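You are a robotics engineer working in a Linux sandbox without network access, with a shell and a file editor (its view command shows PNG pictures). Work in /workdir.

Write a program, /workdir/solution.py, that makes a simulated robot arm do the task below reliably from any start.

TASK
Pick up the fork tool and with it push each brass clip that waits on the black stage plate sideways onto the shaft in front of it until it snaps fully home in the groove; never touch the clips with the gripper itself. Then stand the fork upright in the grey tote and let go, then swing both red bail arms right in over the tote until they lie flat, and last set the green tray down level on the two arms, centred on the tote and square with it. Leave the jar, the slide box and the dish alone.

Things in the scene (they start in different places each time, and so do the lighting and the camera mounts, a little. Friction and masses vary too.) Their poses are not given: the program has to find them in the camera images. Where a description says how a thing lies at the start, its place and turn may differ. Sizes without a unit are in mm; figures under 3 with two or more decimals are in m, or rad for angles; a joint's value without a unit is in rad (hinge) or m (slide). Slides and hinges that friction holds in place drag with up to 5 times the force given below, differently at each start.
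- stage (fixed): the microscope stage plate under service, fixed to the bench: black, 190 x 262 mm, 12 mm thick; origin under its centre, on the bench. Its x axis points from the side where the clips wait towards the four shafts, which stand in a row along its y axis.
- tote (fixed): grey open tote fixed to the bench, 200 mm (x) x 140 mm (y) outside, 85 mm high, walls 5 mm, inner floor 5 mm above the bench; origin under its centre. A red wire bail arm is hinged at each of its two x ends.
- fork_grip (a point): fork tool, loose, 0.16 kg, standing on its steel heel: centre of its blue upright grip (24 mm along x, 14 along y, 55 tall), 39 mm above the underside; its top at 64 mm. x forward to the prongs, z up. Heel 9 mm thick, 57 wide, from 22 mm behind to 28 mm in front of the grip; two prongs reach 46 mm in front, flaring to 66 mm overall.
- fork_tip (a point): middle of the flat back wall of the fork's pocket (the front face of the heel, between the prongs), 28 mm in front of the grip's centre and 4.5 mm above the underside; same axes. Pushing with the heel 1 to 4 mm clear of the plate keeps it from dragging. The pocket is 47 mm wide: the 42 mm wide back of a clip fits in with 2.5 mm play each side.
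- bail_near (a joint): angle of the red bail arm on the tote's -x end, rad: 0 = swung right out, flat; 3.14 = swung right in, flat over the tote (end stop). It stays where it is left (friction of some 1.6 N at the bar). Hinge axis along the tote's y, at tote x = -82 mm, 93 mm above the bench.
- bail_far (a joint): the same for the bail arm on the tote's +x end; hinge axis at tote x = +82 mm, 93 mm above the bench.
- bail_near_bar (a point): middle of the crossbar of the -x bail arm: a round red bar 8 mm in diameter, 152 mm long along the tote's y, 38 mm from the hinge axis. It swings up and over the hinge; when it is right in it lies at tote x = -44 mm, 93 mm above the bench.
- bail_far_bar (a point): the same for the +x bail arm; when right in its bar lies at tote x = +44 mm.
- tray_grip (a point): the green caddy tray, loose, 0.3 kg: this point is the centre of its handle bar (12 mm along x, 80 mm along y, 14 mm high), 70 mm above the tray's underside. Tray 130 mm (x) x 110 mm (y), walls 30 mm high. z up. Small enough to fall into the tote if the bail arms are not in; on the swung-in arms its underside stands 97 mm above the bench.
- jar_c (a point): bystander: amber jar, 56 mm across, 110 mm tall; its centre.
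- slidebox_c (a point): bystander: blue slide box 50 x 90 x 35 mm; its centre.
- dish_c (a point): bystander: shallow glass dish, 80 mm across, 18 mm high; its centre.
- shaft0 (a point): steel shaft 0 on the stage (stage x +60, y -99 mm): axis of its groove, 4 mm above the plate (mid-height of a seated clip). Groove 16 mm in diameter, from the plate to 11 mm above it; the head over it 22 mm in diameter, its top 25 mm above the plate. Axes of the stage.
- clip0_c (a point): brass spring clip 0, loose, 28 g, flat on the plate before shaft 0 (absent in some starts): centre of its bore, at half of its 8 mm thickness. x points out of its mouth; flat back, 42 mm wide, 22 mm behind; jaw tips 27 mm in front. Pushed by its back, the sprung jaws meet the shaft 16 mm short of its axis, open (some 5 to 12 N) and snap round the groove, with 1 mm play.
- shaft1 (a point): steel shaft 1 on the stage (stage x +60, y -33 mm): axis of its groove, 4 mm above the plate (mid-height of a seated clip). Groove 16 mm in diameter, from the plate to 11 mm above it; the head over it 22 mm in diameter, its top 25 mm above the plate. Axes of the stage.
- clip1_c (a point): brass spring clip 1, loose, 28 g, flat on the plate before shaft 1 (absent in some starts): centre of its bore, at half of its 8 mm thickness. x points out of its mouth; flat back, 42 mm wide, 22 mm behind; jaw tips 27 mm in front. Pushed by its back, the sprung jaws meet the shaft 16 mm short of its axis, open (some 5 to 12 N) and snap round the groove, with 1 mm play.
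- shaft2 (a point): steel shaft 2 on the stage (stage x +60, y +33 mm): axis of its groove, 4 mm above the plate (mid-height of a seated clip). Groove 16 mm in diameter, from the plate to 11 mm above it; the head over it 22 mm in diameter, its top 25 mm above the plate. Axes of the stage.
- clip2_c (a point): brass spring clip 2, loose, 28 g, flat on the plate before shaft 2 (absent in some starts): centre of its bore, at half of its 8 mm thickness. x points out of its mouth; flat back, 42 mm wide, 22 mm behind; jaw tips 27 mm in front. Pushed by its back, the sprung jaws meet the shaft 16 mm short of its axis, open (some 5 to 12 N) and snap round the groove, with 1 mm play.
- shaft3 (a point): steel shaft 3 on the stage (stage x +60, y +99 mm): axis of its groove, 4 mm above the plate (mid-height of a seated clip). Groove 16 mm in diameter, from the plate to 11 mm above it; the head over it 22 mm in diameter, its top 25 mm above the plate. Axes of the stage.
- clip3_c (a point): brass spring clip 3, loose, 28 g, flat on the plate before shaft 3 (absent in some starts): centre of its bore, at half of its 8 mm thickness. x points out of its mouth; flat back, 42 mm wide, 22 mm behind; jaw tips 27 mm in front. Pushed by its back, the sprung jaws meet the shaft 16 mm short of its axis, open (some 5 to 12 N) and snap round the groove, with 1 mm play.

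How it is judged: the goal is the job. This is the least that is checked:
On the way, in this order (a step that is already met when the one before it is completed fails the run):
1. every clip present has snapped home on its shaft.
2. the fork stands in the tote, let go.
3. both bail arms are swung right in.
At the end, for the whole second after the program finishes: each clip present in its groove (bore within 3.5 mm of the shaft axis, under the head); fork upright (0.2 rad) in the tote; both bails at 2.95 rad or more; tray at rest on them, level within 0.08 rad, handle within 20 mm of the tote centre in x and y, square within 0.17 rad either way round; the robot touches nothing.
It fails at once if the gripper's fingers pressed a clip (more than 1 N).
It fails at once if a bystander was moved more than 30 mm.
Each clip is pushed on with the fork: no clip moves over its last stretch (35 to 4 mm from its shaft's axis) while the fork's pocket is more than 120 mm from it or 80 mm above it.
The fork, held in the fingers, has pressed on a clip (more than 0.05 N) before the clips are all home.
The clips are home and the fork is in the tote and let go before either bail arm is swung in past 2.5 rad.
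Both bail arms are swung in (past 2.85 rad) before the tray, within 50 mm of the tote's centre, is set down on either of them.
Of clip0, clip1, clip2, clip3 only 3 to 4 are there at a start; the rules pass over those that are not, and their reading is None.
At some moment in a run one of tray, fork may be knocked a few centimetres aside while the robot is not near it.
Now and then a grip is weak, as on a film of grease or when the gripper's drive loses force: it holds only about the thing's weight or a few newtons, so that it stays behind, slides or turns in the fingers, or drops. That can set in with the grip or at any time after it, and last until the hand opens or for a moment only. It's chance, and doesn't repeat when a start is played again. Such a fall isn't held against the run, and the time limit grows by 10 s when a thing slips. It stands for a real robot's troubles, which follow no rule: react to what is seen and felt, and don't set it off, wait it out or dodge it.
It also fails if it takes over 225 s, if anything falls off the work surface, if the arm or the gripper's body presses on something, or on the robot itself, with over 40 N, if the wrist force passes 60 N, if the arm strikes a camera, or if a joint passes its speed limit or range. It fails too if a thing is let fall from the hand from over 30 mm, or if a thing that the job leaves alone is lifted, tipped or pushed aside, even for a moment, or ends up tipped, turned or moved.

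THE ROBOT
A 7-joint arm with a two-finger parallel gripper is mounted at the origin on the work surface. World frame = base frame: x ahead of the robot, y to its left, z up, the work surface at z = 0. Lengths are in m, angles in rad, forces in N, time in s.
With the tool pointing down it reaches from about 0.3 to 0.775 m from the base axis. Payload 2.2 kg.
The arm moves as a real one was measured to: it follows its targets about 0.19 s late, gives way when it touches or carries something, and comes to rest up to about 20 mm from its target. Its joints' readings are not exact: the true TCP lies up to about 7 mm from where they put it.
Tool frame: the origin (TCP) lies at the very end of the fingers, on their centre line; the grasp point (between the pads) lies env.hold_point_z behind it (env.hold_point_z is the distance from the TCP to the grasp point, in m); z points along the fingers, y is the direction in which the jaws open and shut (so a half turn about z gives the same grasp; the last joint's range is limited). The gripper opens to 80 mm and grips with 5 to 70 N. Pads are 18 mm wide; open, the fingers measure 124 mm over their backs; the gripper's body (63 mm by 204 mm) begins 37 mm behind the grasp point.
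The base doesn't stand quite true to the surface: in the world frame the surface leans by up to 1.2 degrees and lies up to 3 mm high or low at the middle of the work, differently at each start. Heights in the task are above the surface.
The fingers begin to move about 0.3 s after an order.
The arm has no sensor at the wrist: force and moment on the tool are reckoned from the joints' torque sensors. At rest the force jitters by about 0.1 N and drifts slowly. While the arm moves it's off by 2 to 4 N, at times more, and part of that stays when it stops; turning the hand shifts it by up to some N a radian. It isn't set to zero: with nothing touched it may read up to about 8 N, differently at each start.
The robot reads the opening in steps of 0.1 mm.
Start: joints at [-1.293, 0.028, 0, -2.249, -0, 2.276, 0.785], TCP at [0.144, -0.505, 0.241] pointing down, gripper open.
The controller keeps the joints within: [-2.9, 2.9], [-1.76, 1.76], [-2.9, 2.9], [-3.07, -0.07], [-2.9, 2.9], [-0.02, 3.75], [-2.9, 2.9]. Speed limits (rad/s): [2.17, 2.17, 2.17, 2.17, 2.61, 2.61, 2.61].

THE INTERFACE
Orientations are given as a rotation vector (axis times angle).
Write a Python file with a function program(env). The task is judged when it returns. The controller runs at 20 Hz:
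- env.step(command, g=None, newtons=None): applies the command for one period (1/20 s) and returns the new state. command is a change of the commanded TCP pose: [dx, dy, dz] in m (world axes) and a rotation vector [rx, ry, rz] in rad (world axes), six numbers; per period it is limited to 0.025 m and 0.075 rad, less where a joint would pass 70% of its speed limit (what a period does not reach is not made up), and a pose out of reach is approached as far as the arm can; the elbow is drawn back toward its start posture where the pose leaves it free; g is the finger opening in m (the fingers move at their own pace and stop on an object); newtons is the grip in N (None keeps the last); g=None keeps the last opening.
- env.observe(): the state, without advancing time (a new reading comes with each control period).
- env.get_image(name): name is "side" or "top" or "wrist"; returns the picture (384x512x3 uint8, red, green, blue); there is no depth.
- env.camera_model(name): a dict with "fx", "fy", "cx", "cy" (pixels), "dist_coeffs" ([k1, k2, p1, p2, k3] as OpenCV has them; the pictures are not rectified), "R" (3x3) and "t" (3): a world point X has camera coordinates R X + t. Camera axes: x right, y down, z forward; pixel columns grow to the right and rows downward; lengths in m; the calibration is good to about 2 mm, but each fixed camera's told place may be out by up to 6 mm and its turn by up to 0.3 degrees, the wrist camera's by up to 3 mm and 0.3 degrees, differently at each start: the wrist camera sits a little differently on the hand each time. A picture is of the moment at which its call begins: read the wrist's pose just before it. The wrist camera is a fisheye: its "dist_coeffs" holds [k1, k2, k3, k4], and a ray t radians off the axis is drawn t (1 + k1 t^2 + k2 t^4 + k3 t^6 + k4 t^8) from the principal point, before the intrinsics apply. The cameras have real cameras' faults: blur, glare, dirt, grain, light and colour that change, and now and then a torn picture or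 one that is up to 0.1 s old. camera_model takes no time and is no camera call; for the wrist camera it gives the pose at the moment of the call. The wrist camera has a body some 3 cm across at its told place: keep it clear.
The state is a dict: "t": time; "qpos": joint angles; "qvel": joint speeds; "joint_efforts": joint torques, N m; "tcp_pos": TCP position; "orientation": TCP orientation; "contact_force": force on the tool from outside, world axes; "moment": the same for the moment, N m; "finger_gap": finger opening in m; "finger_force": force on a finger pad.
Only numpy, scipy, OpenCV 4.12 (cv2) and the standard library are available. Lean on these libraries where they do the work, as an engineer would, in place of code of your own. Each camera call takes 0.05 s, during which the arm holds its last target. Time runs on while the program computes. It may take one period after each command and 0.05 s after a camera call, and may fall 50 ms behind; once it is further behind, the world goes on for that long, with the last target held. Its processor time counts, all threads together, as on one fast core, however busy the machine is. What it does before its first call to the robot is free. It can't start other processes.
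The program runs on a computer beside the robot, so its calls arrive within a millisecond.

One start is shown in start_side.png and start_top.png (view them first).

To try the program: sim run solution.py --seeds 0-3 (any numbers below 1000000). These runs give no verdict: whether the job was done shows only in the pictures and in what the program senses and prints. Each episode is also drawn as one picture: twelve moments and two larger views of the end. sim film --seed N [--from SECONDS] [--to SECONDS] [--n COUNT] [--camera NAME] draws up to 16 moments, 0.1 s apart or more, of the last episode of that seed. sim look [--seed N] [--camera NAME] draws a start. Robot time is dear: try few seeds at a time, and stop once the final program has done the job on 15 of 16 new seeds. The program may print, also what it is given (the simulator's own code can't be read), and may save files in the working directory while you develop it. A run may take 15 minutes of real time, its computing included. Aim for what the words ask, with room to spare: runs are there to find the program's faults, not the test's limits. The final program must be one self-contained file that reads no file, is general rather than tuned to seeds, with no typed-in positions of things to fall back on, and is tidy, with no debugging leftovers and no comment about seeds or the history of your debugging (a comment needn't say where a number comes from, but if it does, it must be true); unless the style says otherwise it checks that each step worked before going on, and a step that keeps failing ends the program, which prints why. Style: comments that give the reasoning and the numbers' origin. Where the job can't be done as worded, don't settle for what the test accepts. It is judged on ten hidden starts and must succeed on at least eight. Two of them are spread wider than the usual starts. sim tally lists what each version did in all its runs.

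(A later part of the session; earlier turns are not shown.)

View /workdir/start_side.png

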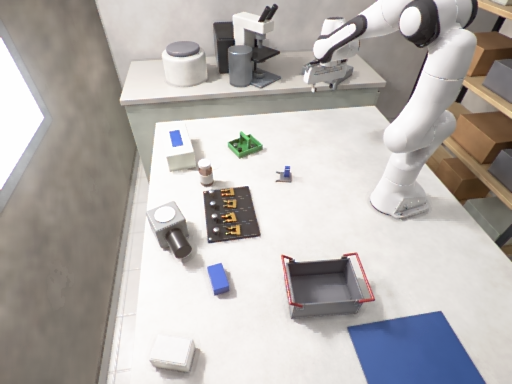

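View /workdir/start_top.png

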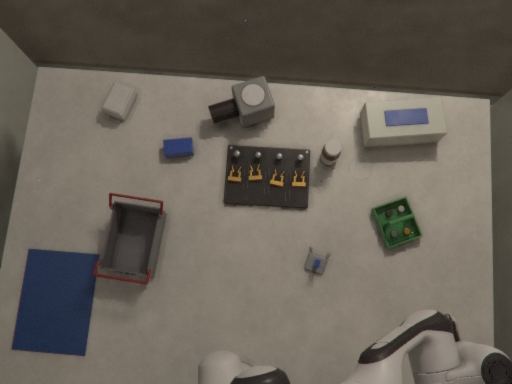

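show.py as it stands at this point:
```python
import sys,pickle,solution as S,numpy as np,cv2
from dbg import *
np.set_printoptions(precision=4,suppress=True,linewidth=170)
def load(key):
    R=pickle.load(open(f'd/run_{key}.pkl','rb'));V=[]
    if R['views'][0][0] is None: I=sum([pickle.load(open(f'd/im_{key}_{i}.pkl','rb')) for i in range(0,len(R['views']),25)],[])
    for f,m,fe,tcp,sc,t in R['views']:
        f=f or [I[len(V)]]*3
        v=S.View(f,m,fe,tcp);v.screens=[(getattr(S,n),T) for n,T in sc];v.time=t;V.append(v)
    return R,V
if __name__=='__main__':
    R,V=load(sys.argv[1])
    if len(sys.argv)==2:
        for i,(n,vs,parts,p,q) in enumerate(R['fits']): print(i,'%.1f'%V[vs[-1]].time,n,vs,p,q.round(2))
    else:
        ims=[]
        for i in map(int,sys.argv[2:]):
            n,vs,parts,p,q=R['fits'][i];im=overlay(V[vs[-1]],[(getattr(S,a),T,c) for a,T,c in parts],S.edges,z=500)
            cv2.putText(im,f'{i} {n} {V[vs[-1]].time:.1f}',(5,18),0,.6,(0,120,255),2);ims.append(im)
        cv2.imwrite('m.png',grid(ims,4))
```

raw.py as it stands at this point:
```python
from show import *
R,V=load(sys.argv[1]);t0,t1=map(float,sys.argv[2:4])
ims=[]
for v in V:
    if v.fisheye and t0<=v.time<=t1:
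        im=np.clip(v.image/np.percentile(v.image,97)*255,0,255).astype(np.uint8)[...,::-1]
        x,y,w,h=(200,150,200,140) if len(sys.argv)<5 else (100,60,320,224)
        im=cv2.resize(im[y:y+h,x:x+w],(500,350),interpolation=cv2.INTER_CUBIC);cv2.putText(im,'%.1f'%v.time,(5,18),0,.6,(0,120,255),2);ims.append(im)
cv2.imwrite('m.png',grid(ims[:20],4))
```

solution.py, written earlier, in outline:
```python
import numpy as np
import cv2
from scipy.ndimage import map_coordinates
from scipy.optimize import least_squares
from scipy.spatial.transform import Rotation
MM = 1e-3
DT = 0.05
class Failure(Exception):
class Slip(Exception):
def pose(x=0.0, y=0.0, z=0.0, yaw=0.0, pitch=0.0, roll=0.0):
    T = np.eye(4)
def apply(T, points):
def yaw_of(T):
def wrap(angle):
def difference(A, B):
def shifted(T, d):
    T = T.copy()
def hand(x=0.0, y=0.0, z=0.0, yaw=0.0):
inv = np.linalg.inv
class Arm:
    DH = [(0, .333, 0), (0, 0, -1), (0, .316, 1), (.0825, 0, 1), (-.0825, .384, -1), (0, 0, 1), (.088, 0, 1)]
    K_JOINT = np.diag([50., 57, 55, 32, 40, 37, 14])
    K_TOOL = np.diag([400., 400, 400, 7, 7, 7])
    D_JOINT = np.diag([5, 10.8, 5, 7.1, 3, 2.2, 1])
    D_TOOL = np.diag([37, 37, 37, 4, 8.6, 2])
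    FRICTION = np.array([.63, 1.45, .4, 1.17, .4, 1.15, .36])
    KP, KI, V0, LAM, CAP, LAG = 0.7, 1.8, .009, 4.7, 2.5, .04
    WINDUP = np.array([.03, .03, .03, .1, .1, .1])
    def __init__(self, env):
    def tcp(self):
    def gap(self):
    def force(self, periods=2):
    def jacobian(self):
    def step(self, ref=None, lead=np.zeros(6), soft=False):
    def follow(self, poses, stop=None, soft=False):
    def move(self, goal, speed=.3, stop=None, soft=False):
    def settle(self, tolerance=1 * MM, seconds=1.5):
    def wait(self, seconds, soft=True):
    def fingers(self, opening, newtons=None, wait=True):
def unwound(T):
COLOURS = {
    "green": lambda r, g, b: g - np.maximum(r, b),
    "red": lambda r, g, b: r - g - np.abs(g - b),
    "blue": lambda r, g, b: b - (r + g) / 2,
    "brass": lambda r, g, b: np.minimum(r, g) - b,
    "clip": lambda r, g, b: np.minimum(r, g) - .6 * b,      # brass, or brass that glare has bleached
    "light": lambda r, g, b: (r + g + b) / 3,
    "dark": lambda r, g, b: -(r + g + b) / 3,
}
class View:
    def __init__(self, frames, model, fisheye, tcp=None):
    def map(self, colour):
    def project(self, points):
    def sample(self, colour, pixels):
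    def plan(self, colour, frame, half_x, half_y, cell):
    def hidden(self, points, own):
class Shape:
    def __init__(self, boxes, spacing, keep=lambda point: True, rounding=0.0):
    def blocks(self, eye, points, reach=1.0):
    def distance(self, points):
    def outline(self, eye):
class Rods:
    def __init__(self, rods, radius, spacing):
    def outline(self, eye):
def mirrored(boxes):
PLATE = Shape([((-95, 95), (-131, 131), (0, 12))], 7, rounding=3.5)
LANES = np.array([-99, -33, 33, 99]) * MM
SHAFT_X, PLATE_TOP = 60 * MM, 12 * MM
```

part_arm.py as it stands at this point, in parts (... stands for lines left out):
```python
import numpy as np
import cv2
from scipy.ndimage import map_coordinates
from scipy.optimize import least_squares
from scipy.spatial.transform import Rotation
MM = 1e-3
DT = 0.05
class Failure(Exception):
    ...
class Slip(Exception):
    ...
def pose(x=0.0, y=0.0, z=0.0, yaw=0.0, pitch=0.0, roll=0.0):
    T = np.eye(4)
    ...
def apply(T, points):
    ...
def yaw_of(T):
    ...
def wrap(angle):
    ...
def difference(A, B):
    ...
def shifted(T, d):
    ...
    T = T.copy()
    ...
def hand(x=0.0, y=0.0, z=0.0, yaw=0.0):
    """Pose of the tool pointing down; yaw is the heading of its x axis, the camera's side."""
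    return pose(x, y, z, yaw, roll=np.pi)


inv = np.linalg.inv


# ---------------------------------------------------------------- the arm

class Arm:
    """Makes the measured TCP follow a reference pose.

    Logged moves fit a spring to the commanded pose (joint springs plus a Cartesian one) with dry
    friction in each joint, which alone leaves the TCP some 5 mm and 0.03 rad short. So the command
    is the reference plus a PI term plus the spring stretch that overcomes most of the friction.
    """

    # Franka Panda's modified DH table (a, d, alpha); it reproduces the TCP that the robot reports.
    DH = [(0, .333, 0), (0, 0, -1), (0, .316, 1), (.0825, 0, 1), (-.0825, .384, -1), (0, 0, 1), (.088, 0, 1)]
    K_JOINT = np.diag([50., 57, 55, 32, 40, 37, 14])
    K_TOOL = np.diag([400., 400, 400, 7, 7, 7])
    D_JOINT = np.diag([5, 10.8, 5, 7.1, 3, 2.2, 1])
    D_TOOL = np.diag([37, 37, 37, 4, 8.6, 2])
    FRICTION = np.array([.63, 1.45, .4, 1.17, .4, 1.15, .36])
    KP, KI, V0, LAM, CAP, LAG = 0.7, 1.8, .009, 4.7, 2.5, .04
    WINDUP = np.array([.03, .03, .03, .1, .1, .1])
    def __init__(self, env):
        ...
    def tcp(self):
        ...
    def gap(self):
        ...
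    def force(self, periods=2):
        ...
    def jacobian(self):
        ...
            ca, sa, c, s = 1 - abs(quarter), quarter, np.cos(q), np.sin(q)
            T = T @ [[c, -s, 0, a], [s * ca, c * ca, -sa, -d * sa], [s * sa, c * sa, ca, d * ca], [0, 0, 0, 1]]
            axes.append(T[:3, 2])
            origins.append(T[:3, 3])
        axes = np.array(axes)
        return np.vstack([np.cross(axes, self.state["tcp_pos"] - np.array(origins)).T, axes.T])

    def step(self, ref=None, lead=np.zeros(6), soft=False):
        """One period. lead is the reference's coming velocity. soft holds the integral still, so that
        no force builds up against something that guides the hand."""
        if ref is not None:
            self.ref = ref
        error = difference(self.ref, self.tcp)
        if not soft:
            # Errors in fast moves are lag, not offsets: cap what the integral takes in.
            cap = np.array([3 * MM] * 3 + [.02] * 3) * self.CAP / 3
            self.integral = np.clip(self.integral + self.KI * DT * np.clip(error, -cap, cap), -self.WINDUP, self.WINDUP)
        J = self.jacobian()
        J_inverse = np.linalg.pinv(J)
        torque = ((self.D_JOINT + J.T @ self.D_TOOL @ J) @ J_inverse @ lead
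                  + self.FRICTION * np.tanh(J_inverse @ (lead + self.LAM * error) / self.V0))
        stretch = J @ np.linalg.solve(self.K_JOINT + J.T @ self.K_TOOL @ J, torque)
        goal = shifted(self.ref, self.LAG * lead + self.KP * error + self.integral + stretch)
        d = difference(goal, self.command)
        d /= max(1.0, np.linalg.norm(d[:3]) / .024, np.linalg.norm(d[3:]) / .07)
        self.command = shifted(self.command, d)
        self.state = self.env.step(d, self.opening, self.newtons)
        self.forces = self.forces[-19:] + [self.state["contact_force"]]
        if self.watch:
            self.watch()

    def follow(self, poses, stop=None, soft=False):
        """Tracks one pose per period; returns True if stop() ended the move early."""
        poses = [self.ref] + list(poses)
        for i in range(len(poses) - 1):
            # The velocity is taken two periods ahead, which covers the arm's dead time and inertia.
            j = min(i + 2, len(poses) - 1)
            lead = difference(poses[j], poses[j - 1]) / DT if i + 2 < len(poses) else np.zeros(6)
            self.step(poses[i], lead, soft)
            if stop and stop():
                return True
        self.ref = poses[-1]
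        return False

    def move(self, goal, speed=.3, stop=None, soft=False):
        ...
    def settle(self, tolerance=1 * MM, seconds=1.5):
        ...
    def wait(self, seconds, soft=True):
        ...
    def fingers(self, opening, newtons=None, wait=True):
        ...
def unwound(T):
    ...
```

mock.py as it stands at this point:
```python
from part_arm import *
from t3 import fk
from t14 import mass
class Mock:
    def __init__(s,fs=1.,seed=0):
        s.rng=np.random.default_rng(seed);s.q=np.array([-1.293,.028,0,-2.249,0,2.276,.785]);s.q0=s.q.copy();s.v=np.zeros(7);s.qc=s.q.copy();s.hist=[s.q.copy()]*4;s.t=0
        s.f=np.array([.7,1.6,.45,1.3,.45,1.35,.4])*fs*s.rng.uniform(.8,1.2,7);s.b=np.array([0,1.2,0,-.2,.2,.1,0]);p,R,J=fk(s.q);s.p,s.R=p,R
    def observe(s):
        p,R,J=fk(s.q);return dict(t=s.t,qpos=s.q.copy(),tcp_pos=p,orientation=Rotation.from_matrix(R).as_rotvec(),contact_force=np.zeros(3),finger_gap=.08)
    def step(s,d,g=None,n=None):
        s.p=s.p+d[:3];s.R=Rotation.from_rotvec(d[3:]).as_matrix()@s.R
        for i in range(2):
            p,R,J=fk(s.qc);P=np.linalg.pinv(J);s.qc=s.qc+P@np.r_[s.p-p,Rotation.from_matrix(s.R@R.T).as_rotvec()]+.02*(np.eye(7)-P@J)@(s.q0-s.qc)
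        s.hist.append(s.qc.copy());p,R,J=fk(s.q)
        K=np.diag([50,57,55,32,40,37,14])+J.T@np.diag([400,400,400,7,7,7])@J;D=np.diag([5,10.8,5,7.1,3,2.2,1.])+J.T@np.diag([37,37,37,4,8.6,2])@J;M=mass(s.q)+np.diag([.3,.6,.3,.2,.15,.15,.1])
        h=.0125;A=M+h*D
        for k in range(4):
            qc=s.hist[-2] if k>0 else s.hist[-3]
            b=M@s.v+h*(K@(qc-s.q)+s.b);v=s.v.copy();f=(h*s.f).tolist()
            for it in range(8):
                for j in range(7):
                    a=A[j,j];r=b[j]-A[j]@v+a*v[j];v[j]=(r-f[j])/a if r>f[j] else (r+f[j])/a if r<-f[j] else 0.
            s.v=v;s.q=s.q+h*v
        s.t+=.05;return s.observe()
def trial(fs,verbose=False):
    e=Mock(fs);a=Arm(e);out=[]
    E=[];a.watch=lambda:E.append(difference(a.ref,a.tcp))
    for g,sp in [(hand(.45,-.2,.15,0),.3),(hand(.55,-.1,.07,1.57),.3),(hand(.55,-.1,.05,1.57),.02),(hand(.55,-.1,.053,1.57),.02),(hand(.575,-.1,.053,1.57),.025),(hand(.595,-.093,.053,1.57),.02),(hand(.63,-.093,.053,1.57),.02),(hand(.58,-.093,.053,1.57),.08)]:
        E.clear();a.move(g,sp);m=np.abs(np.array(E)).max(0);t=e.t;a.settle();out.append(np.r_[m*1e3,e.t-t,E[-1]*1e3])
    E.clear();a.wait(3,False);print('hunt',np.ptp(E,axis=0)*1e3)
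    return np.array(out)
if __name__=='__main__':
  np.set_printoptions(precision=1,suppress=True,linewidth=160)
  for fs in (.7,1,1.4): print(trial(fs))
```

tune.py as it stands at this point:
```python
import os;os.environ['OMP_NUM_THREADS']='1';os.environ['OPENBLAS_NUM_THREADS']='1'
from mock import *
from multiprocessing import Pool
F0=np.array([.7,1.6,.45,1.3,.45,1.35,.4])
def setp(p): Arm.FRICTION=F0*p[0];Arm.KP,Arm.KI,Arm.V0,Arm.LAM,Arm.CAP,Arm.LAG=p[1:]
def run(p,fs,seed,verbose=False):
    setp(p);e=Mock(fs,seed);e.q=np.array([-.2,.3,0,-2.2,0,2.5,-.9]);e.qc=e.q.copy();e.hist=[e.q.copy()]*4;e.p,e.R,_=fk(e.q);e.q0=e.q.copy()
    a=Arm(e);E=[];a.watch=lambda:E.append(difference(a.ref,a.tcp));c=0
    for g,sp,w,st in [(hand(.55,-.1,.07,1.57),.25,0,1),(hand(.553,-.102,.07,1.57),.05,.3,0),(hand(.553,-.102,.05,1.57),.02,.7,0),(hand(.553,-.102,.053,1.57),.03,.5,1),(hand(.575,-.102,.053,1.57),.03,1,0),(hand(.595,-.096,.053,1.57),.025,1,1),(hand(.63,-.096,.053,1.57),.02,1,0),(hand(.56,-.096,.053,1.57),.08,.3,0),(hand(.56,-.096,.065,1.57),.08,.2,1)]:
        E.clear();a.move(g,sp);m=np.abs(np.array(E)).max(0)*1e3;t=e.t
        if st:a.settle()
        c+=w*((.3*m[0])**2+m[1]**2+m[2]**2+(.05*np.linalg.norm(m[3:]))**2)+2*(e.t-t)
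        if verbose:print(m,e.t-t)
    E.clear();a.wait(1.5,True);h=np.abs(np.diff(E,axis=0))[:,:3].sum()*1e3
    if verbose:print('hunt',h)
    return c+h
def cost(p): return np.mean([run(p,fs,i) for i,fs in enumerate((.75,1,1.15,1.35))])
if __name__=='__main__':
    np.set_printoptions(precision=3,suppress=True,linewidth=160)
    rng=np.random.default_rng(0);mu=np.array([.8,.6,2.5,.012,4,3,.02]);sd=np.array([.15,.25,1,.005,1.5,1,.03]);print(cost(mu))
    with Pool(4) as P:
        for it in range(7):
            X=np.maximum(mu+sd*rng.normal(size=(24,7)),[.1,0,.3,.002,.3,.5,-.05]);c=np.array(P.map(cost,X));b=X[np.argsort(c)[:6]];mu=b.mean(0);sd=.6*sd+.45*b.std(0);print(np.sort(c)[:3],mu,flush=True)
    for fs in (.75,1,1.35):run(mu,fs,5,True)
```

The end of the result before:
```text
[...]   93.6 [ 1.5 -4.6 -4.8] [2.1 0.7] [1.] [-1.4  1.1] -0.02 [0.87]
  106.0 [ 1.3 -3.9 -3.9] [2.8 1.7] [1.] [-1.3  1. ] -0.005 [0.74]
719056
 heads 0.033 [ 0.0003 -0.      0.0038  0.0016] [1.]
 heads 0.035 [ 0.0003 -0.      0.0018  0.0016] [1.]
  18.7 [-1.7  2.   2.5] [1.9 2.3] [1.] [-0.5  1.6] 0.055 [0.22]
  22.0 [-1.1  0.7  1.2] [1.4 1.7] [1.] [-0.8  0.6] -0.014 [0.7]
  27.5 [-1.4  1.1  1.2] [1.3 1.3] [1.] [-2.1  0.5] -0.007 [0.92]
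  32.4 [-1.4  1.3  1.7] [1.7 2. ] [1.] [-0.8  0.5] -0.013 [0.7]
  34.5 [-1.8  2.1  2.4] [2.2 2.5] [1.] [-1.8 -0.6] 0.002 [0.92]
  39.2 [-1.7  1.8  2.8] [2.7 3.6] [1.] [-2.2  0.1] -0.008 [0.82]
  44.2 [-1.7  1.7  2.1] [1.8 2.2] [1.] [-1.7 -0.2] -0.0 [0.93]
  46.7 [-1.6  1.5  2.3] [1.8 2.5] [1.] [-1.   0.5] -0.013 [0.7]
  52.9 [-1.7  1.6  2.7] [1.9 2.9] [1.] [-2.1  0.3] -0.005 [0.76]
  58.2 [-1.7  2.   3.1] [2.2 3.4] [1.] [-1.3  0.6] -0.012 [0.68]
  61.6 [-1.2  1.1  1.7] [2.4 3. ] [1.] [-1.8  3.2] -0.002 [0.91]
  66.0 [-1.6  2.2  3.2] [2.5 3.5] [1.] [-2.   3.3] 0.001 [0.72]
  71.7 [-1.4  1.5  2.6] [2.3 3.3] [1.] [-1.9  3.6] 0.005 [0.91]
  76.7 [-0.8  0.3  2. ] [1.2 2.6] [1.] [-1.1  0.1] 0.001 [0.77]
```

```bash
cd /workdir; cat > t21.py <<'E'
from show import *
from solution import *
import pickle
for key in sys.argv[1:]:
  L=pickle.load(open(f'd/run_{key}.pkl','rb'))['log']
  t=np.array([s['t'] for s,*_ in L]);P=np.array([s['tcp_pos'] for s,*_ in L]);Rf=np.array([r[:3,3] for s,r,*_ in L]);F=np.array([s['contact_force'] for s,*_ in L]);q=np.array([s['qpos'] for s,*_ in L])
  e=(Rf[1:]-P[:-1])*1e3;e2=(Rf-P)*1e3;v=np.linalg.norm(np.diff(Rf,axis=0),axis=1)/.05
  hz=abs(np.diff(Rf[:,2]))<1e-4
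  print(key,'fast max',abs(e[v>.1]).max(0),'slow level z pct',np.percentile(e[(v>.01)&(v<.035)&hz,2],[0,5,50,95,100]),'q',q.min(0).round(2),q.max(0).round(2))
  dF=F[10:]-F[:-10];print(' dF fast',abs(dF[v[9:]>.06]).max(0),np.percentile(abs(dF[v[9:]>.06]),99,axis=0))
L=pickle.load(open(f'd/run_53796.pkl','rb'))['log']
for s,r,c,I in L:
  if 136.5<s['t']<140 and round(s['t']*20)%2==0:print('%.2f'%s['t'],s['tcp_pos']*1e3,(r[:3,3]-s['tcp_pos'])*1e3,s['contact_force'].round(1),s['finger_gap'])
E
python3 t21.py 144357 53796 377160 719056; python3 show.py 53796 | tail -22; python3 raw.py 53796 84 150 w
```

View /workdir/m.png

```text
144357 fast max [19.9782 19.1115 16.4515] slow level z pct [-7.058  -0.8395 -0.0062  0.7757  3.962 ] q [-1.29 -0.4  -0.23 -2.73 -0.09  2.15 -2.  ] [ 0.49  0.7   0.35 -1.53  0.14  2.87  1.19]
 dF fast [10.5683  4.6495 14.0044] [7.6952 3.4561 4.8031]
53796 fast max [19.8681 16.874  16.8822] slow level z pct [-9.1255 -0.5593 -0.0105  0.9684  6.7689] q [-1.29 -0.63 -0.36 -2.9  -0.09  2.15 -1.68] [ 0.82  0.7   0.45 -1.52  0.23  2.86  1.72]
 dF fast [14.2791  4.9348 11.0753] [9.958  3.4777 4.968 ]
377160 fast max [16.9351 20.597  21.9061] slow level z pct [-1.3012 -0.5967  0.1018  1.5668  3.6982] q [-1.29 -0.48 -0.06 -2.8  -0.1   2.28 -1.35] [ 0.23  0.59  0.4  -1.89  0.16  2.95  0.79]
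 dF fast [ 5.1601  4.4163 20.5452] [ 4.3172  3.8088 17.9624]
719056 fast max [20.6227 20.746  17.445 ] slow level z pct [-6.6042 -0.7902  0.0595  0.8678  4.7656] q [-1.29 -0.56 -0.31 -2.85 -0.14  2.15 -2.05] [ 0.78  0.74  0.44 -1.5   0.2   2.89  1.65]
 dF fast [13.163   5.4403 13.0208] [7.8403 3.5591 5.1903]
136.59 [429.251  355.9928 182.4299] [-0.2075 -3.4612 -0.3297] [-2.6  2.2 -3.9] 0.01144
136.69 [429.1234 356.0726 182.3266] [-0.0799 -3.541  -0.2264] [-2.7  3.  -4.3] 0.01144
136.79 [431.3152 353.3677 182.2125] [-2.2717 -0.8362 -0.1122] [-3.3  3.1 -4. ] 0.01144
136.89 [433.3021 350.9272 182.1763] [-4.2587  1.6044 -0.0761] [-3.9  2.4 -4.7] 0.01144
137.21 [428.352  356.9131 182.1132] [ 0.6915 -4.3816 -0.013 ] [-2.4  2.2 -4.6] 0.01144
137.31 [427.8348 357.3339 181.737 ] [ 1.2083 -4.8077 -1.0367] [-3.3  2.8 -3.9] 0.01144
137.41 [430.3609 354.1139 178.9591] [-1.3183 -1.5981 -1.0589] [-3.9  3.  -3.6] 0.01144
137.51 [433.6707 350.1032 174.4413] [-4.6286  2.4037  1.1256] [-2.6  1.1 -3. ] 0.01144
137.61 [433.7098 349.7962 171.3114] [-4.6677  2.7099  3.5889] [-2.5  1.  -4.8] 0.01144
137.71 [431.     353.3145 171.3   ] [-1.9573 -0.8037  2.6003] [-2.   1.6 -3.6] 0.01144
137.81 [428.3009 356.9247 171.542 ] [ 0.7427 -4.4054  0.5583] [-2.2  2.2 -5.1] 0.01144
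137.91 [428.319  356.5132 171.1266] [ 0.7256 -3.9844 -1.0263] [-3.1  3.1 -4.8] 0.01144
138.01 [431.2782 352.6403 168.915 ] [-2.2327 -0.1022 -0.8146] [-3.2  3.4 -4.3] 0.01144
138.11 [433.715  349.7867 165.0536] [-4.6684  2.7609  1.0468] [-2.2  2.2 -4.2] 0.01144
138.21 [433.1587 350.599  161.0891] [-4.1111  1.958   3.0113] [-2.9  2.5 -3.7] 0.01144
138.31 [431.3377 353.8982 159.4596] [-2.289  -1.3317  2.6409] [-1.2  1.4 -2.6] 0.01144
138.41 [430.0391 356.4667 159.78  ] [-0.9894 -3.8907  0.3205] [-2.8  2.3 -4.7] 0.01144
138.51 [430.1432 355.6753 159.2641] [-1.0925 -3.0899 -1.1636] [-3.2  3.4 -3.1] 0.01144
138.61 [432.2451 353.3116 158.6646] [-3.1935 -0.7168 -2.5641] [-4.4  3.3 -0.4] 0.01144
138.71 [433.6334 352.7906 158.3831] [-4.5807 -0.1864 -4.2826] [-5.6  2.5  2. ] 0.01144
138.81 [433.4027 353.3022 158.2898] [ 0.2307 -0.5115  0.0933] [-4.9  1.1  0.8] 0.01144
138.91 [434.8013 353.4274 159.5851] [-1.1679 -0.6368 -1.202 ] [-4.3  2.3 -4.4] 0.01144
139.01 [436.535  353.6241 159.6633] [-2.9016 -0.8335 -1.2802] [-2.4  2.3 -2.7] 0.01144
139.11 [437.0316 353.7754 159.151 ] [-3.3982 -0.9847 -0.7678] [-2.9  1.4 -1.8] 0.01771
139.21 [437.1303 354.538  158.7585] [-3.497  -1.7473 -0.3754] [-3.2  1.2 -2.3] 0.02717
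139.31 [436.2994 354.7441 158.562 ] [-2.666  -1.9534 -0.1789] [-2.7  1.3 -2. ] 0.037180000000000005
139.41 [435.5614 354.0704 158.7423] [-1.928  -1.2798 -0.3591] [-3.2  1.1 -1.8] 0.04686
139.51 [435.9943 353.5579 159.3026] [-2.361  -0.7673 -0.9195] [-3.   2.  -1.8] 0.04961
139.61 [436.4469 353.1317 159.5657] [-2.8135 -0.3411 -1.1825] [-3.4  1.7 -2.2] 0.049940000000000005
139.71 [436.2711 353.2952 159.5294] [-2.6377 -0.5045 -1.1463] [-3.4  1.4 -2.2] 0.049940000000000005
139.81 [435.7821 353.955  160.2311] [-2.1488 -1.1644  1.8256] [-3.3  1.9 -3.2] 0.050050000000000004
139.91 [435.7189 354.0796 165.8207] [-2.0855 -1.289   4.8076] [-3.9  0.9 -5.5] 0.050050000000000004
97 84.3 measure_grip [20] [-0.0003  0.0011  0.0019  0.0023  0.0032  0.0608] [1.]
98 84.3 measure_grip [20] [-0.0009  0.0011  0.0044  0.0317 -0.0005  0.0009] [0.98]
99 84.3 measure_fork [20] [ 0.0002  0.0001 -0.0403] [0.89]
100 84.3 measure_grip [20] [-0.0002  0.0007  0.0006  0.     -0.0005  0.0009] [0.98]
101 90.1 measure_grip [21] [-0.0046  0.0042  0.      0.0482 -0.003  -0.003 ] [0.12]
102 90.1 measure_grip [21] [ 0.0002 -0.0004 -0.0002  0.7237 -0.0001  0.0002] [1.]
103 90.1 measure_grip [21] [-0.0001 -0.0004 -0.0002 -0.0341 -0.0001  0.0002] [1.]
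104 90.1 measure_grip [21] [-0.0004 -0.0002 -0.0002 -0.7954 -0.0001  0.0002] [1.]
105 93.3 measure_tote [22] [-0.0004 -0.0002 -0.0002 -0.0009  0.144   0.6554] [0.99 1.  ]
106 95.5 measure_tote [23] [0.     0.0021 0.0017 0.002  0.1121 0.6783] [0.97 0.98]
107 105.8 measure_tote [24] [-0.0001 -0.0026 -0.0007 -0.0014  0.1223  0.6447] [0.04 0.98]
108 116.4 measure_tote [25] [-0.0002  0.0008 -0.0019  0.0001  3.1667  3.1209] [1. 1.]
109 121.3 measure_tray [27] [0.0117 0.0098 0.0001 0.0287 0.007  0.0018] [0.46]
110 121.3 measure_tray [27] [ 0.0008  0.     -0.0049  0.0289 -0.0004  0.0106] [1.]
111 123.6 measure_tray [27, 28] [ 0.0005  0.0005 -0.0025  0.0031 -0.0055  0.0082] [0.97]
112 127.9 measure_tray [29] [-0.0016  0.0022  0.0025  0.0008 -0.0097 -0.0018] [0.99]
113 134.0 measure_tray [30] [-0.0016  0.002   0.0029 -0.0002 -0.0107 -0.006 ] [0.99]
114 136.9 measure_tray [31] [-0.0017  0.0024  0.0032  0.0008 -0.0099 -0.0004] [1.]
115 142.5 measure_tray [32] [ 0.0013 -0.0062 -0.004  -0.0464 -0.0123  0.0074] [0.58]
116 142.5 measure_tray [32] [ 0.005   0.0073 -0.0013 -0.0455  0.0002 -0.0045] [0.5]
117 142.5 measure_tray [32] [ 0.0035  0.0022  0.0019 -0.0446 -0.0194  0.0031] [1.]
118 142.5 measure_tray [32] [ 0.0103 -0.0149 -0.0021 -0.0537  0.0191  0.0109] [0.51]
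```

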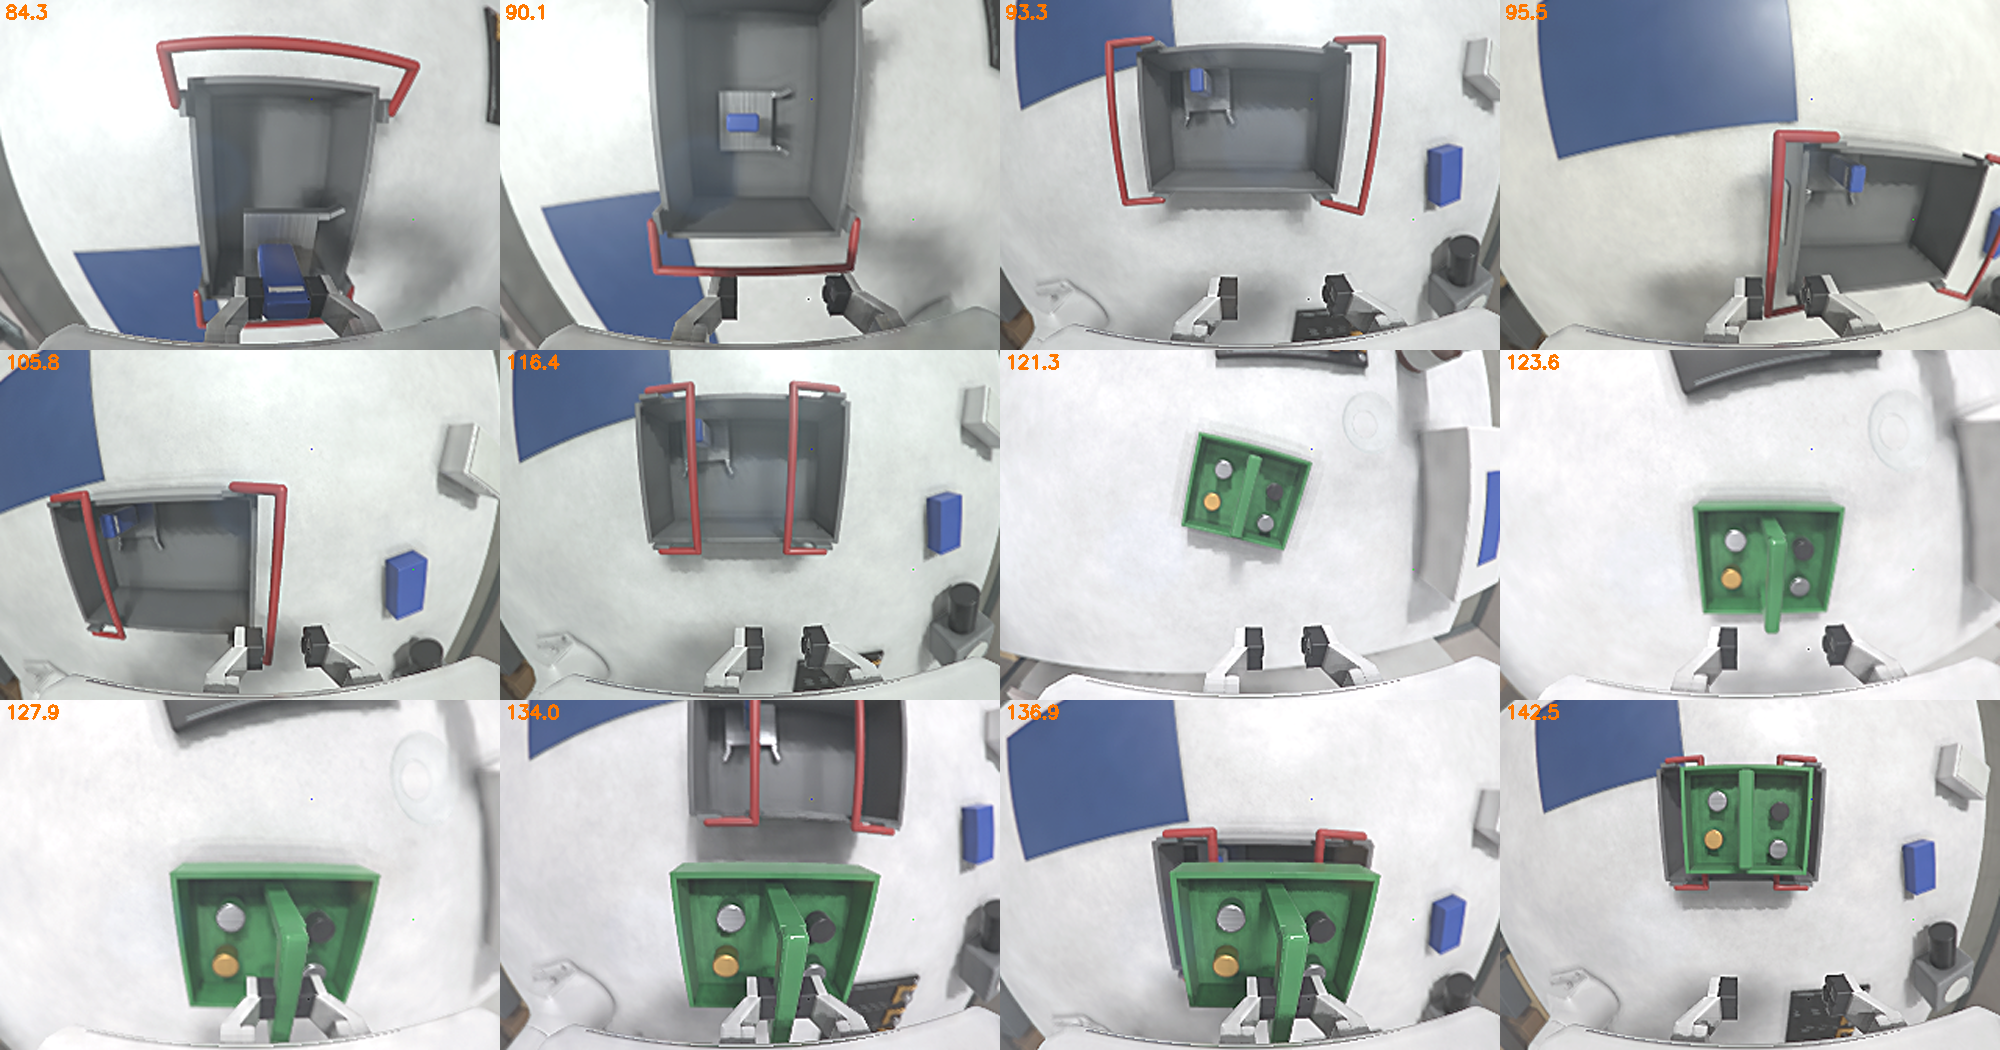

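```bash
cd /workdir; cat > t22.py <<'E'
import pickle,sys,numpy as np
np.set_printoptions(precision=1,suppress=True,linewidth=170)
for key in sys.argv[1:]:
  L=pickle.load(open(f'd/run_{key}.pkl','rb'))['log']
  t=np.array([s['t'] for s,*_ in L]);P=np.array([s['tcp_pos'] for s,*_ in L]);Rf=np.array([r[:3,3] for s,r,*_ in L])
  a=np.arctan2(P[:,1],P[:,0]);e=(P-Rf)*1e3;E=np.c_[e[:,0]*np.cos(a)+e[:,1]*np.sin(a),-e[:,0]*np.sin(a)+e[:,1]*np.cos(a),e[:,2]]
  still=np.r_[False,np.linalg.norm(np.diff(Rf,axis=0),axis=1)<1e-6];i=0;out=[];ov=[];n=0
  while i<len(t):
    j=i
    while j<len(t) and still[j]:j+=1
    if j-i>=4 and i>12:
        d=Rf[i]-Rf[i-10];n+=j-i
        if np.linalg.norm(d)>.015: ov.append(np.r_[np.linalg.norm(d)*1e3,d[2]*1e3,(e[i-4:j]@d/np.linalg.norm(d)).max()])
    if j-i>=24: out.append(np.r_[t[i],(j-i)*.05,np.ptp(E[j-14:j],axis=0),E[j-1]])
    i=j+1
  print(key,'still s',n*.05,'long',len(out),'overshoot',np.percentile(np.array(ov)[:,2],[50,90,100]));print(np.array([o for o in out if o[2:5].max()>1.5]))
E
python3 t22.py 144357 53796 719056; python3 - <<'E'
import pickle,numpy as np
np.set_printoptions(precision=1,suppress=True,linewidth=170)
L=pickle.load(open('/workdir/d/run_719056.pkl','rb'))['log']
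for s,r,c,I in L:
  if 76.8<s['t']<78.6 or 74<s['t']<76:print('%.2f'%s['t'],r[:3,3]*1e3,(s['tcp_pos']-r[:3,3])*1e3,I[:3]*1e3)
E
```

```text
144357 still s 51.7 long 23 overshoot [ 8.2 14.9 18. ]
[[  4.6   1.5   2.4   4.    0.8   1.8   3.5  -0.2]
 [ 12.8   1.5   0.1   6.3   0.1   0.3   3.6   0.1]
 [ 18.1   1.2   3.8   0.1   2.4   0.4  -0.1  -0.7]
 [ 22.9   1.5   1.3   1.8   4.6   0.2   0.3   0.5]
 [ 25.2   1.5   3.7   0.2   2.5  -1.6   0.1  -1.2]
 [ 30.3   1.4   2.2   0.1   2.4   0.6  -0.4  -0.4]
 [ 34.5   1.5   4.5   3.    3.8   0.8  -0.5   0.5]
 [ 62.3   2.    2.2   0.3   1.7   0.2   0.3  -0.4]
 [ 76.1   1.2   1.5   0.1   3.    0.7  -0.1   0.2]
 [ 78.4   1.8   2.6   0.1   1.9  -0.4  -0.2  -0.6]
 [ 90.5   1.5   1.1   0.2   3.1   0.3  -0.1   0.4]
 [ 98.8   1.7   1.6   0.9   0.3   0.9  -0.9  -0. ]
 [116.    1.5   1.9   2.9   4.1   0.   -0.3  -0.6]
 [126.2   1.4   3.6   0.2   3.    0.1   0.1  -0.7]
 [131.3   1.5   3.7   7.7   3.8  -0.9  -0.2  -0.8]
 [134.4   1.5   0.1   4.6   0.4   0.6   1.9  -0.3]
 [139.8   1.3   2.4   6.1   6.8   0.5  -0.5   1.9]]
53796 still s 46.95 long 21 overshoot [ 9.6 12.9 16.8]
[[  4.5   1.5   2.3   4.1   0.8   2.5   3.7  -0.4]
 [ 13.6   1.5   0.1   7.7   0.2   0.4   4.6  -0.3]
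 [ 18.8   1.8   0.7   2.2   1.    0.1   0.2  -0.4]
 [ 23.    1.5   0.6   7.7   1.2   0.2  -3.1  -0.4]
 [ 48.4   1.2   1.6   0.    3.1   0.4   0.2   0.2]
 [ 51.    1.4   0.3   4.4   0.2   0.4   0.8  -0.3]
 [ 82.9   1.5   0.3   3.8   0.8   2.7   1.6  -0.5]
 [ 96.6   2.2   1.    2.1   0.4   0.1   0.1   0.1]
 [115.    1.5   1.3   0.8   4.9   0.1  -1.3  -1.9]
 [119.9   1.5   1.    2.6   1.2   3.5   1.7  -0.2]
 [122.2   1.5   0.2   4.9   0.3   1.    0.5  -0.6]
 [132.6   1.5   1.5   8.5   4.1   1.9   3.8   1.2]
 [135.5   1.5   0.2   8.    0.5   2.3   3.8   0. ]
 [141.1   1.5   0.9   1.3   6.1   0.7  -0.2   1.4]]
719056 still s 43.150000000000006 long 17 overshoot [ 8.7 15.1 18.8]
[[  4.4   1.5   3.    3.2   0.9   2.3   2.9  -0.3]
 [  9.9   1.5   0.1   8.    0.2  -0.3  -4.9  -0.5]
 [ 12.2   1.5   4.7   0.6   3.2  -1.5  -0.8  -1.4]
 [ 60.2   1.5   3.9   0.4   3.6   0.3   0.2   0.6]
 [ 87.4   1.5   0.1   5.7   0.2  -0.2   2.9  -0.7]
 [107.2   1.5   2.5   1.    4.8  -0.9   0.8  -1. ]
 [112.2   1.5   1.9   2.6   0.9   1.9  -0.4   0.2]
 [118.7   1.4   2.4   0.1   2.2  -0.4  -0.1  -1.5]
 [125.    1.5   2.9   8.5   4.5   0.2   5.5   0.3]
 [132.7   1.4   2.2   3.9   7.8   0.7  -0.3   2.5]]
74.03 [489.8 202.1 152. ] [1.  1.1 0.2] [-17.5   6.4  11.7]
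74.08 [487.8 204.2 152.1] [0.7 1.6 0.7] [-17.8   6.5  11.7]
74.13 [485.8 206.3 152.2] [0.1 2.  1.2] [-18.    6.6  11.6]
74.18 [483.9 208.5 152.2] [-0.7  2.3  1.4] [-18.2   6.6  11.5]
74.23 [481.9 210.6 152.3] [-1.3  2.4  1.4] [-18.3   6.6  11.4]
74.28 [480.  212.7 152.3] [-1.8  2.4  1.2] [-18.3   6.5  11.3]
74.33 [478.  214.9 152.4] [-2.4  2.2  0.9] [-18.3   6.5  11.2]
74.38 [476.  217.  152.4] [-2.7  1.9  0.6] [-18.3   6.5  11.1]
74.43 [474.1 219.2 152.5] [-2.5  1.6  0.4] [-18.2   6.5  11.1]
74.48 [472.1 221.3 152.6] [-2.   1.3  0.3] [-18.2   6.6  11. ]
74.53 [470.1 223.4 152.6] [-1.4  1.3  0.3] [-18.2   6.6  11. ]
74.58 [468.2 225.6 152.7] [-0.8  1.5  0.3] [-18.2   6.7  11. ]
74.63 [466.2 227.7 152.7] [-0.5  1.9  0.3] [-18.3   6.8  11. ]
74.68 [464.3 229.9 152.8] [-0.5  2.3  0.2] [-18.5   6.8  10.9]
74.73 [462.3 232.  152.8] [-0.7  2.7  0.1] [-18.6   6.8  10.9]
74.78 [460.5 233.9 152.9] [-1.2  3.2 -0. ] [-18.7   6.7  10.9]
74.83 [459.  235.6 152.9] [-1.7  3.7 -0.1] [-18.7   6.6  10.9]
74.88 [457.7 237.  153. ] [-2.3  4.1 -0.1] [-18.7   6.4  11. ]
74.93 [456.6 238.2 153. ] [-2.8  4.3 -0. ] [-18.6   6.1  11. ]
74.98 [455.8 239.1 153. ] [-2.8  4.4  0.1] [-18.4   5.9  11. ]
75.03 [455.1 239.8 153.1] [-2.7  4.2  0. ] [-18.2   5.7  11. ]
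75.08 [454.7 240.3 153.1] [-2.6  3.6 -0.1] [-18.    5.5  11. ]
75.13 [454.4 240.5 153.1] [-2.4  2.9 -0.2] [-17.8   5.2  11. ]
75.18 [454.5 241.8 153. ] [-2.3  1.2 -0.1] [-17.6   5.1  11. ]
75.23 [454.7 244.4 153. ] [-2.1 -0.6  0.1] [-17.4   5.2  11. ]
75.28 [455.  248.3 152.9] [-1.6 -2.3  0.4] [-17.2   5.4  11. ]
75.33 [455.3 253.4 152.8] [-1.  -3.5  0.8] [-17.    5.7  10.9]
75.38 [455.8 259.8 152.7] [-0.3 -3.8  1.3] [-16.9   5.9  10.8]
75.43 [456.3 267.5 152.6] [ 0.1 -3.3  1.7] [-16.8   6.1  10.7]
75.48 [456.9 276.5 152.4] [ 0.3 -2.1  2. ] [-16.7   6.3  10.5]
75.53 [457.6 286.8 152.2] [ 0.1 -0.7  2. ] [-16.7   6.6  10.3]
75.58 [458.4 298.3 152. ] [-0.1  0.6  1.8] [-16.6   6.8  10.1]
75.63 [459.2 309.9 151.7] [-0.4  2.4  1.4] [-16.5   7.   10. ]
75.68 [460.  321.4 151.5] [-0.8  4.2  0.6] [-16.4   7.2   9.8]
75.73 [460.8 333.  151.3] [-1.   5.5 -0.3] [-16.3   7.5   9.7]
75.78 [461.6 344.6 151.1] [-1.1  6.1 -1.1] [-16.1   7.7   9.7]
75.83 [462.3 354.8 150.9] [-0.9  6.9 -2. ] [-16.    7.9   9.8]
75.88 [462.9 363.8 150.7] [-0.6  7.5 -2.7] [-15.8   8.1  10. ]
75.93 [463.4 371.5 150.6] [-0.2  7.9 -3.3] [-15.7   8.1  10.2]
75.98 [463.9 377.9 150.4] [ 0.1  8.  -3.6] [-15.7   8.   10.4]
77.04 [464.8 390.8 150.2] [-0.9  1.4  0.3] [-15.7   5.1  11. ]
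77.09 [464.7 390.8 149.4] [-0.9  1.4  1.1] [-15.6   4.9  10.9]
77.14 [464.7 390.7 147.8] [-0.8  1.6  2. ] [-15.5   4.8  10.7]
77.19 [464.7 390.7 145.3] [-0.7  1.8  2.7] [-15.5   4.6  10.5]
77.24 [464.7 390.6 142.1] [-0.7  1.9  2.9] [-15.4   4.5  10.2]
77.29 [464.7 390.5 138.1] [-1.   1.9  2.6] [-15.3   4.3  10. ]
77.34 [464.6 390.5 133.2] [-1.3  1.7  2. ] [-15.3   4.1   9.8]
77.39 [464.6 390.4 127.5] [-1.5  1.5  1.2] [-15.2   4.    9.6]
77.44 [464.6 390.2 121.9] [-1.7  1.1 -0.2] [-15.    3.8   9.3]
77.49 [464.5 390.1 116.2] [-1.6  0.7 -1.8] [-14.9   3.7   9.1]
77.54 [464.5 390.  110.5] [-1.3  0.3 -3.3] [-14.7   3.6   8.9]
77.59 [464.4 389.9 104.9] [-1.2  0.1 -4.4] [-14.6   3.6   8.7]
77.64 [464.4 389.8  99.2] [-1.1 -0.2 -5. ] [-14.5   3.6   8.6]
77.69 [464.4 389.7  93.5] [-1.2 -0.4 -5.1] [-14.4   3.6   8.5]
77.74 [464.3 389.6  87.9] [-1.2 -0.3 -4.6] [-14.3   3.6   8.5]
77.79 [464.3 389.5  82.2] [-0.9  0.  -3.5] [-14.2   3.6   8.4]
77.84 [464.2 389.4  77.4] [-0.6  0.5 -2.9] [-14.1   3.6   8.2]
77.89 [464.2 389.3  73.3] [-0.2  0.9 -2.8] [-14.1   3.6   8.1]
77.94 [464.2 389.3  70.1] [-0.   1.2 -3.2] [-14.1   3.5   8.1]
77.99 [464.2 389.2  67.6] [ 0.   1.1 -4. ] [-14.1   3.4   8.2]
78.04 [464.2 389.2  66. ] [ 0.   1.  -4.9] [-14.1   3.3   8.4]
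78.09 [464.2 389.2  65.2] [-0.1  0.7 -5.7] [-14.1   3.2   8.6]
78.14 [464.2 389.2  65. ] [-0.2  0.4 -5.6] [-14.1   3.1   8.8]
78.19 [464.2 389.2  64.6] [ 0.1  0.5 -4.5] [-14.    3.1   9.1]
78.24 [464.1 389.2  64. ] [ 0.3  0.7 -2.9] [-14.    3.    9.3]
78.29 [464.1 389.2  63.2] [ 0.5  0.9 -1.2] [-14.1   3.    9.5]
78.34 [464.1 389.2  62.2] [0.6 1.1 0.1] [-14.1   2.9   9.5]
78.39 [464.1 389.1  61.2] [0.4 0.9 0.6] [-14.2   2.8   9.4]
78.44 [464.1 389.1  60.2] [0.2 0.7 0.8] [-14.2   2.7   9.3]
78.49 [464.1 389.1  59.2] [-0.   0.6  0.5] [-14.2   2.7   9.1]
78.54 [464.1 389.1  58.2] [-0.1  0.3 -0.2] [-14.2   2.6   9. ]
78.59 [464.1 389.1  57.2] [-0.3  0.1 -1.1] [-14.2   2.6   8.9]
```

```bash
cd /workdir; python3 - <<'E'
s=open('part_arm.py').read()
s=s.replace("KP, KI, V0, LAM, CAP, LAG = 0.7, 1.8, .009, 4.7, 2.5, .04","KP, KI, V0, LAM, CAP, LAG, ACC, TD, DS = 0.7, 1.8, .009, 4.7, 2.5, .04, .012, .1, 1.")
s=s.replace("def step(self, ref=None, lead=np.zeros(6), soft=False):","def step(self, ref=None, soft=False, rate=np.zeros(6), lead=np.zeros(6), push=np.zeros(6)):")
s=s.replace('''        torque = ((self.D_JOINT + J.T @ self.D_TOOL @ J) @''','''        error = error + self.TD * (rate - J @ self.state["qvel"])
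        torque = (self.DS * (self.D_JOINT + J.T @ self.D_TOOL @ J) @''')
s=s.replace("self.LAG * lead + self.KP","self.LAG * lead + self.ACC * push + self.KP")
a=s.index("        poses = [self.ref] + list(poses)");b=s.index("    def move(")
s=s[:a]+'''        poses = [self.ref] + list(poses)
        rates = np.array([difference(b, a) / DT for a, b in zip(poses, poses[1:])] + [np.zeros(6)] * 4)
        for i, ref in enumerate(poses):
            # Velocity and acceleration are taken two periods ahead, which covers the arm's dead time.
            self.step(ref, soft, rates[i], rates[i + 2], (rates[i + 3] - rates[i + 1]) / (2 * DT))
            if stop and stop():
                return True
        return False

'''+s[b:]
open('part_arm.py','w').write(s)
s=open('mock.py').read()
s=s.replace("qpos=s.q.copy(),","qpos=s.q.copy(),qvel=s.v+s.rng.normal(size=7)*5e-4,")
s=s.replace("s.b=np.array(","s.ks,s.ds,s.ms=s.rng.uniform(.85,1.15),s.rng.uniform(.75,1.1),s.rng.uniform(.9,1.3);s.dl=seed%3;s.b=np.array(")
s=s.replace("h=.0125;A=M+h*D","K=K*s.ks;D=D*s.ds;M=M*s.ms;h=.0125;A=M+h*D").replace("if k>0 else","if k>=s.dl+1 else")
s=s.replace("+.02*(np.eye(7)","+.015*(np.eye(7)")
open('mock.py','w').write(s)
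E
cat > tune.py <<'E'
import os;os.environ['OMP_NUM_THREADS']='1';os.environ['OPENBLAS_NUM_THREADS']='1'
from mock import *
from multiprocessing import Pool
F0=np.array([.7,1.6,.45,1.3,.45,1.35,.4])
def setp(p): Arm.FRICTION=F0*np.array([p[1],p[0],p[1],p[0],p[1],p[0],p[0]]);Arm.KP,Arm.KI,Arm.V0,Arm.LAM,Arm.CAP,Arm.LAG,Arm.ACC,Arm.TD,Arm.DS=p[2:]
def run(p,fs,seed,verbose=False):
    setp(p);e=Mock(fs,seed);e.q=np.array([.4,.1,0,-2.2,0,2.3,-.4]);e.qc=e.q.copy();e.hist=[e.q.copy()]*4;e.p,e.R,_=fk(e.q)
    a=Arm(e);E=[];a.watch=lambda:E.append(difference(a.ref,a.tcp));c=0
    for g,sp,w,st in [(hand(.42,.0,.16,1.),.3,.05,1),(hand(.55,-.1,.12,1.57),.3,.05,1),(hand(.55,-.1,.07,1.57),.1,.2,1),(hand(.553,-.102,.05,1.57),.02,.7,0),(hand(.553,-.102,.053,1.57),.03,.5,1),(hand(.575,-.102,.053,1.57),.03,1,0),(hand(.595,-.096,.053,1.57),.025,1,1),(hand(.63,-.096,.053,1.57),.02,1,0),(hand(.61,-.096,.053,1.57),.08,.3,0),(hand(.61,-.096,.065,1.57),.08,.2,1),(hand(.45,.3,.2,1.57),.3,.05,1)]:
        E.clear();a.move(g,sp);t=e.t
        if st:a.settle()
        m=np.abs(np.array(E)).max(0)*1e3
        c+=w*(((.3 if w>.4 else 1)*m[0])**2+m[1]**2+m[2]**2+(.05*np.linalg.norm(m[3:]))**2)+3*(e.t-t)
        if verbose:print(m,e.t-t)
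    E.clear();a.wait(1.5,True);h=np.abs(np.diff(E,axis=0))[:,:3].sum()*1e3
    if verbose:print('hunt',h)
    return c+h
def cost(p): return np.mean([run(p,fs,i) for i,fs in enumerate((.65,1,.85,1.3,1.1))])
if __name__=='__main__':
    np.set_printoptions(precision=3,suppress=True,linewidth=160)
    print(cost(np.array([.9,.9,.7,1.8,.009,4.7,2.5,.04,0,0,1])))
    rng=np.random.default_rng(0);mu=np.array([.85,.6,.6,1.8,.01,4.5,2.5,.03,.012,.1,.9]);sd=np.array([.1,.2,.25,.6,.003,1.5,.8,.02,.005,.05,.15]);print(cost(mu))
    with Pool(4) as P:
        for it in range(9):
            X=np.maximum(mu+sd*rng.normal(size=(32,11)),[.1,0,0,.3,.002,.3,.5,-.05,0,0,.3]);c=np.array(P.map(cost,X));b=X[np.argsort(c)[:8]];mu=b.mean(0);sd=.6*sd+.4*b.std(0);print(np.sort(c)[:3],mu,flush=True)
    for fs in (.7,1,1.3):run(mu,fs,7,True)
E
time python3 tune.py
```

```text
75.37441988540907
67.1499775983347
[57.378 61.546 64.637] [0.848 0.568 0.73  1.877 0.011 4.113 2.748 0.03  0.01  0.084 0.854]
[55.945 56.205 56.351] [0.815 0.6   0.89  1.591 0.011 5.316 2.38  0.022 0.006 0.09  0.82 ]
[47.672 48.097 50.223] [0.776 0.59  1.029 1.284 0.009 5.419 1.891 0.02  0.004 0.093 0.825]
[49.049 50.994 51.399] [0.794 0.563 1.072 1.22  0.011 5.399 1.681 0.025 0.005 0.08  0.817]
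[47.888 48.317 48.758] [0.788 0.506 1.041 0.879 0.011 5.848 1.46  0.025 0.004 0.088 0.84 ]
[45.712 46.22  47.87 ] [0.804 0.497 1.13  0.9   0.012 5.62  1.183 0.025 0.003 0.084 0.815]
[42.455 43.25  46.252] [0.812 0.493 1.174 0.942 0.013 4.731 0.985 0.024 0.003 0.083 0.832]
[44.947 45.101 45.595] [0.791 0.391 1.203 0.829 0.013 4.334 0.885 0.022 0.002 0.069 0.835]
[41.682 42.268 43.078] [0.807 0.312 1.237 0.913 0.012 4.368 0.865 0.017 0.002 0.062 0.811]
[ 1.693  3.43   4.251  2.923  3.833 13.687] 1.4999999999999976
[ 2.731  2.552  3.584  6.049  5.299 17.19 ] 1.4999999999999947
[0.981 1.479 2.458 5.074 2.412 5.346] 0.4999999999999982
[0.92  0.595 2.034 2.82  1.655 3.959] 0.0
[0.499 0.284 1.263 0.765 1.018 3.048] 0.10000000000000142
[1.028 1.279 1.238 1.323 0.728 1.704] 0.0
[1.398 0.531 0.753 0.966 0.528 1.021] 0.10000000000000142
[1.406 0.467 0.655 0.799 0.948 2.346] 0.0
[0.658 1.094 0.827 0.655 0.984 1.595] 0.0
[0.624 0.319 0.789 2.143 1.129 4.629] 0.20000000000000284
[2.933 4.464 2.734 6.329 3.644 4.595] 0.8500000000000121
hunt 1.1633442100235925
[ 1.205  3.15   4.172  2.828  6.916 11.356] 1.4999999999999976
[ 1.838  2.112  2.401  4.706  5.23  15.168] 1.4999999999999947
[0.829 2.11  1.839 4.455 2.865 4.222] 0.1999999999999993
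[0.613 0.38  0.991 1.809 2.331 2.824] 0.0
[0.658 0.631 1.478 2.888 2.549 1.118] 1.5000000000000213
[0.718 1.72  1.145 2.981 2.534 2.13 ] 0.0
[1.051 0.688 0.371 1.625 2.444 2.344] 0.10000000000000142
[1.24  0.549 0.361 1.257 1.967 1.695] 0.0
[1.599 1.273 1.309 1.585 6.063 1.267] 0.0
[1.353 0.538 1.81  1.339 4.096 1.383] 0.25000000000000355
[2.013 4.21  1.7   4.317 4.779 3.014] 0.15000000000000213
hunt 0.48088239095908647
[ 1.136  2.911  4.202  3.407 10.338  8.931] 1.4999999999999976
[ 1.39   2.069  3.193  6.299  8.636 12.897] 1.4999999999999947
[1.556 1.669 0.723 4.533 5.232 3.169] 0.5999999999999979
[0.804 0.719 0.706 3.245 4.108 3.328] 0.0
[0.72  0.357 1.679 2.294 2.421 2.131] 1.5000000000000213
[1.071 1.813 1.389 4.095 8.708 3.25 ] 0.0
[1.102 0.671 0.375 3.212 7.19  2.866] 0.10000000000000142
[1.294 0.486 0.384 0.562 4.86  2.787] 0.0
[ 2.862  1.395  2.417  2.752 10.487  2.492] 0.0
[2.437 0.551 2.864 2.368 8.668 2.315] 1.5000000000000213
[ 2.013  3.675  2.334  7.64  10.321  3.843] 0.15000000000000213
hunt 0.7069852795516529

real	8m30.482s
user	31m47.432s
sys	0m1.067s
```

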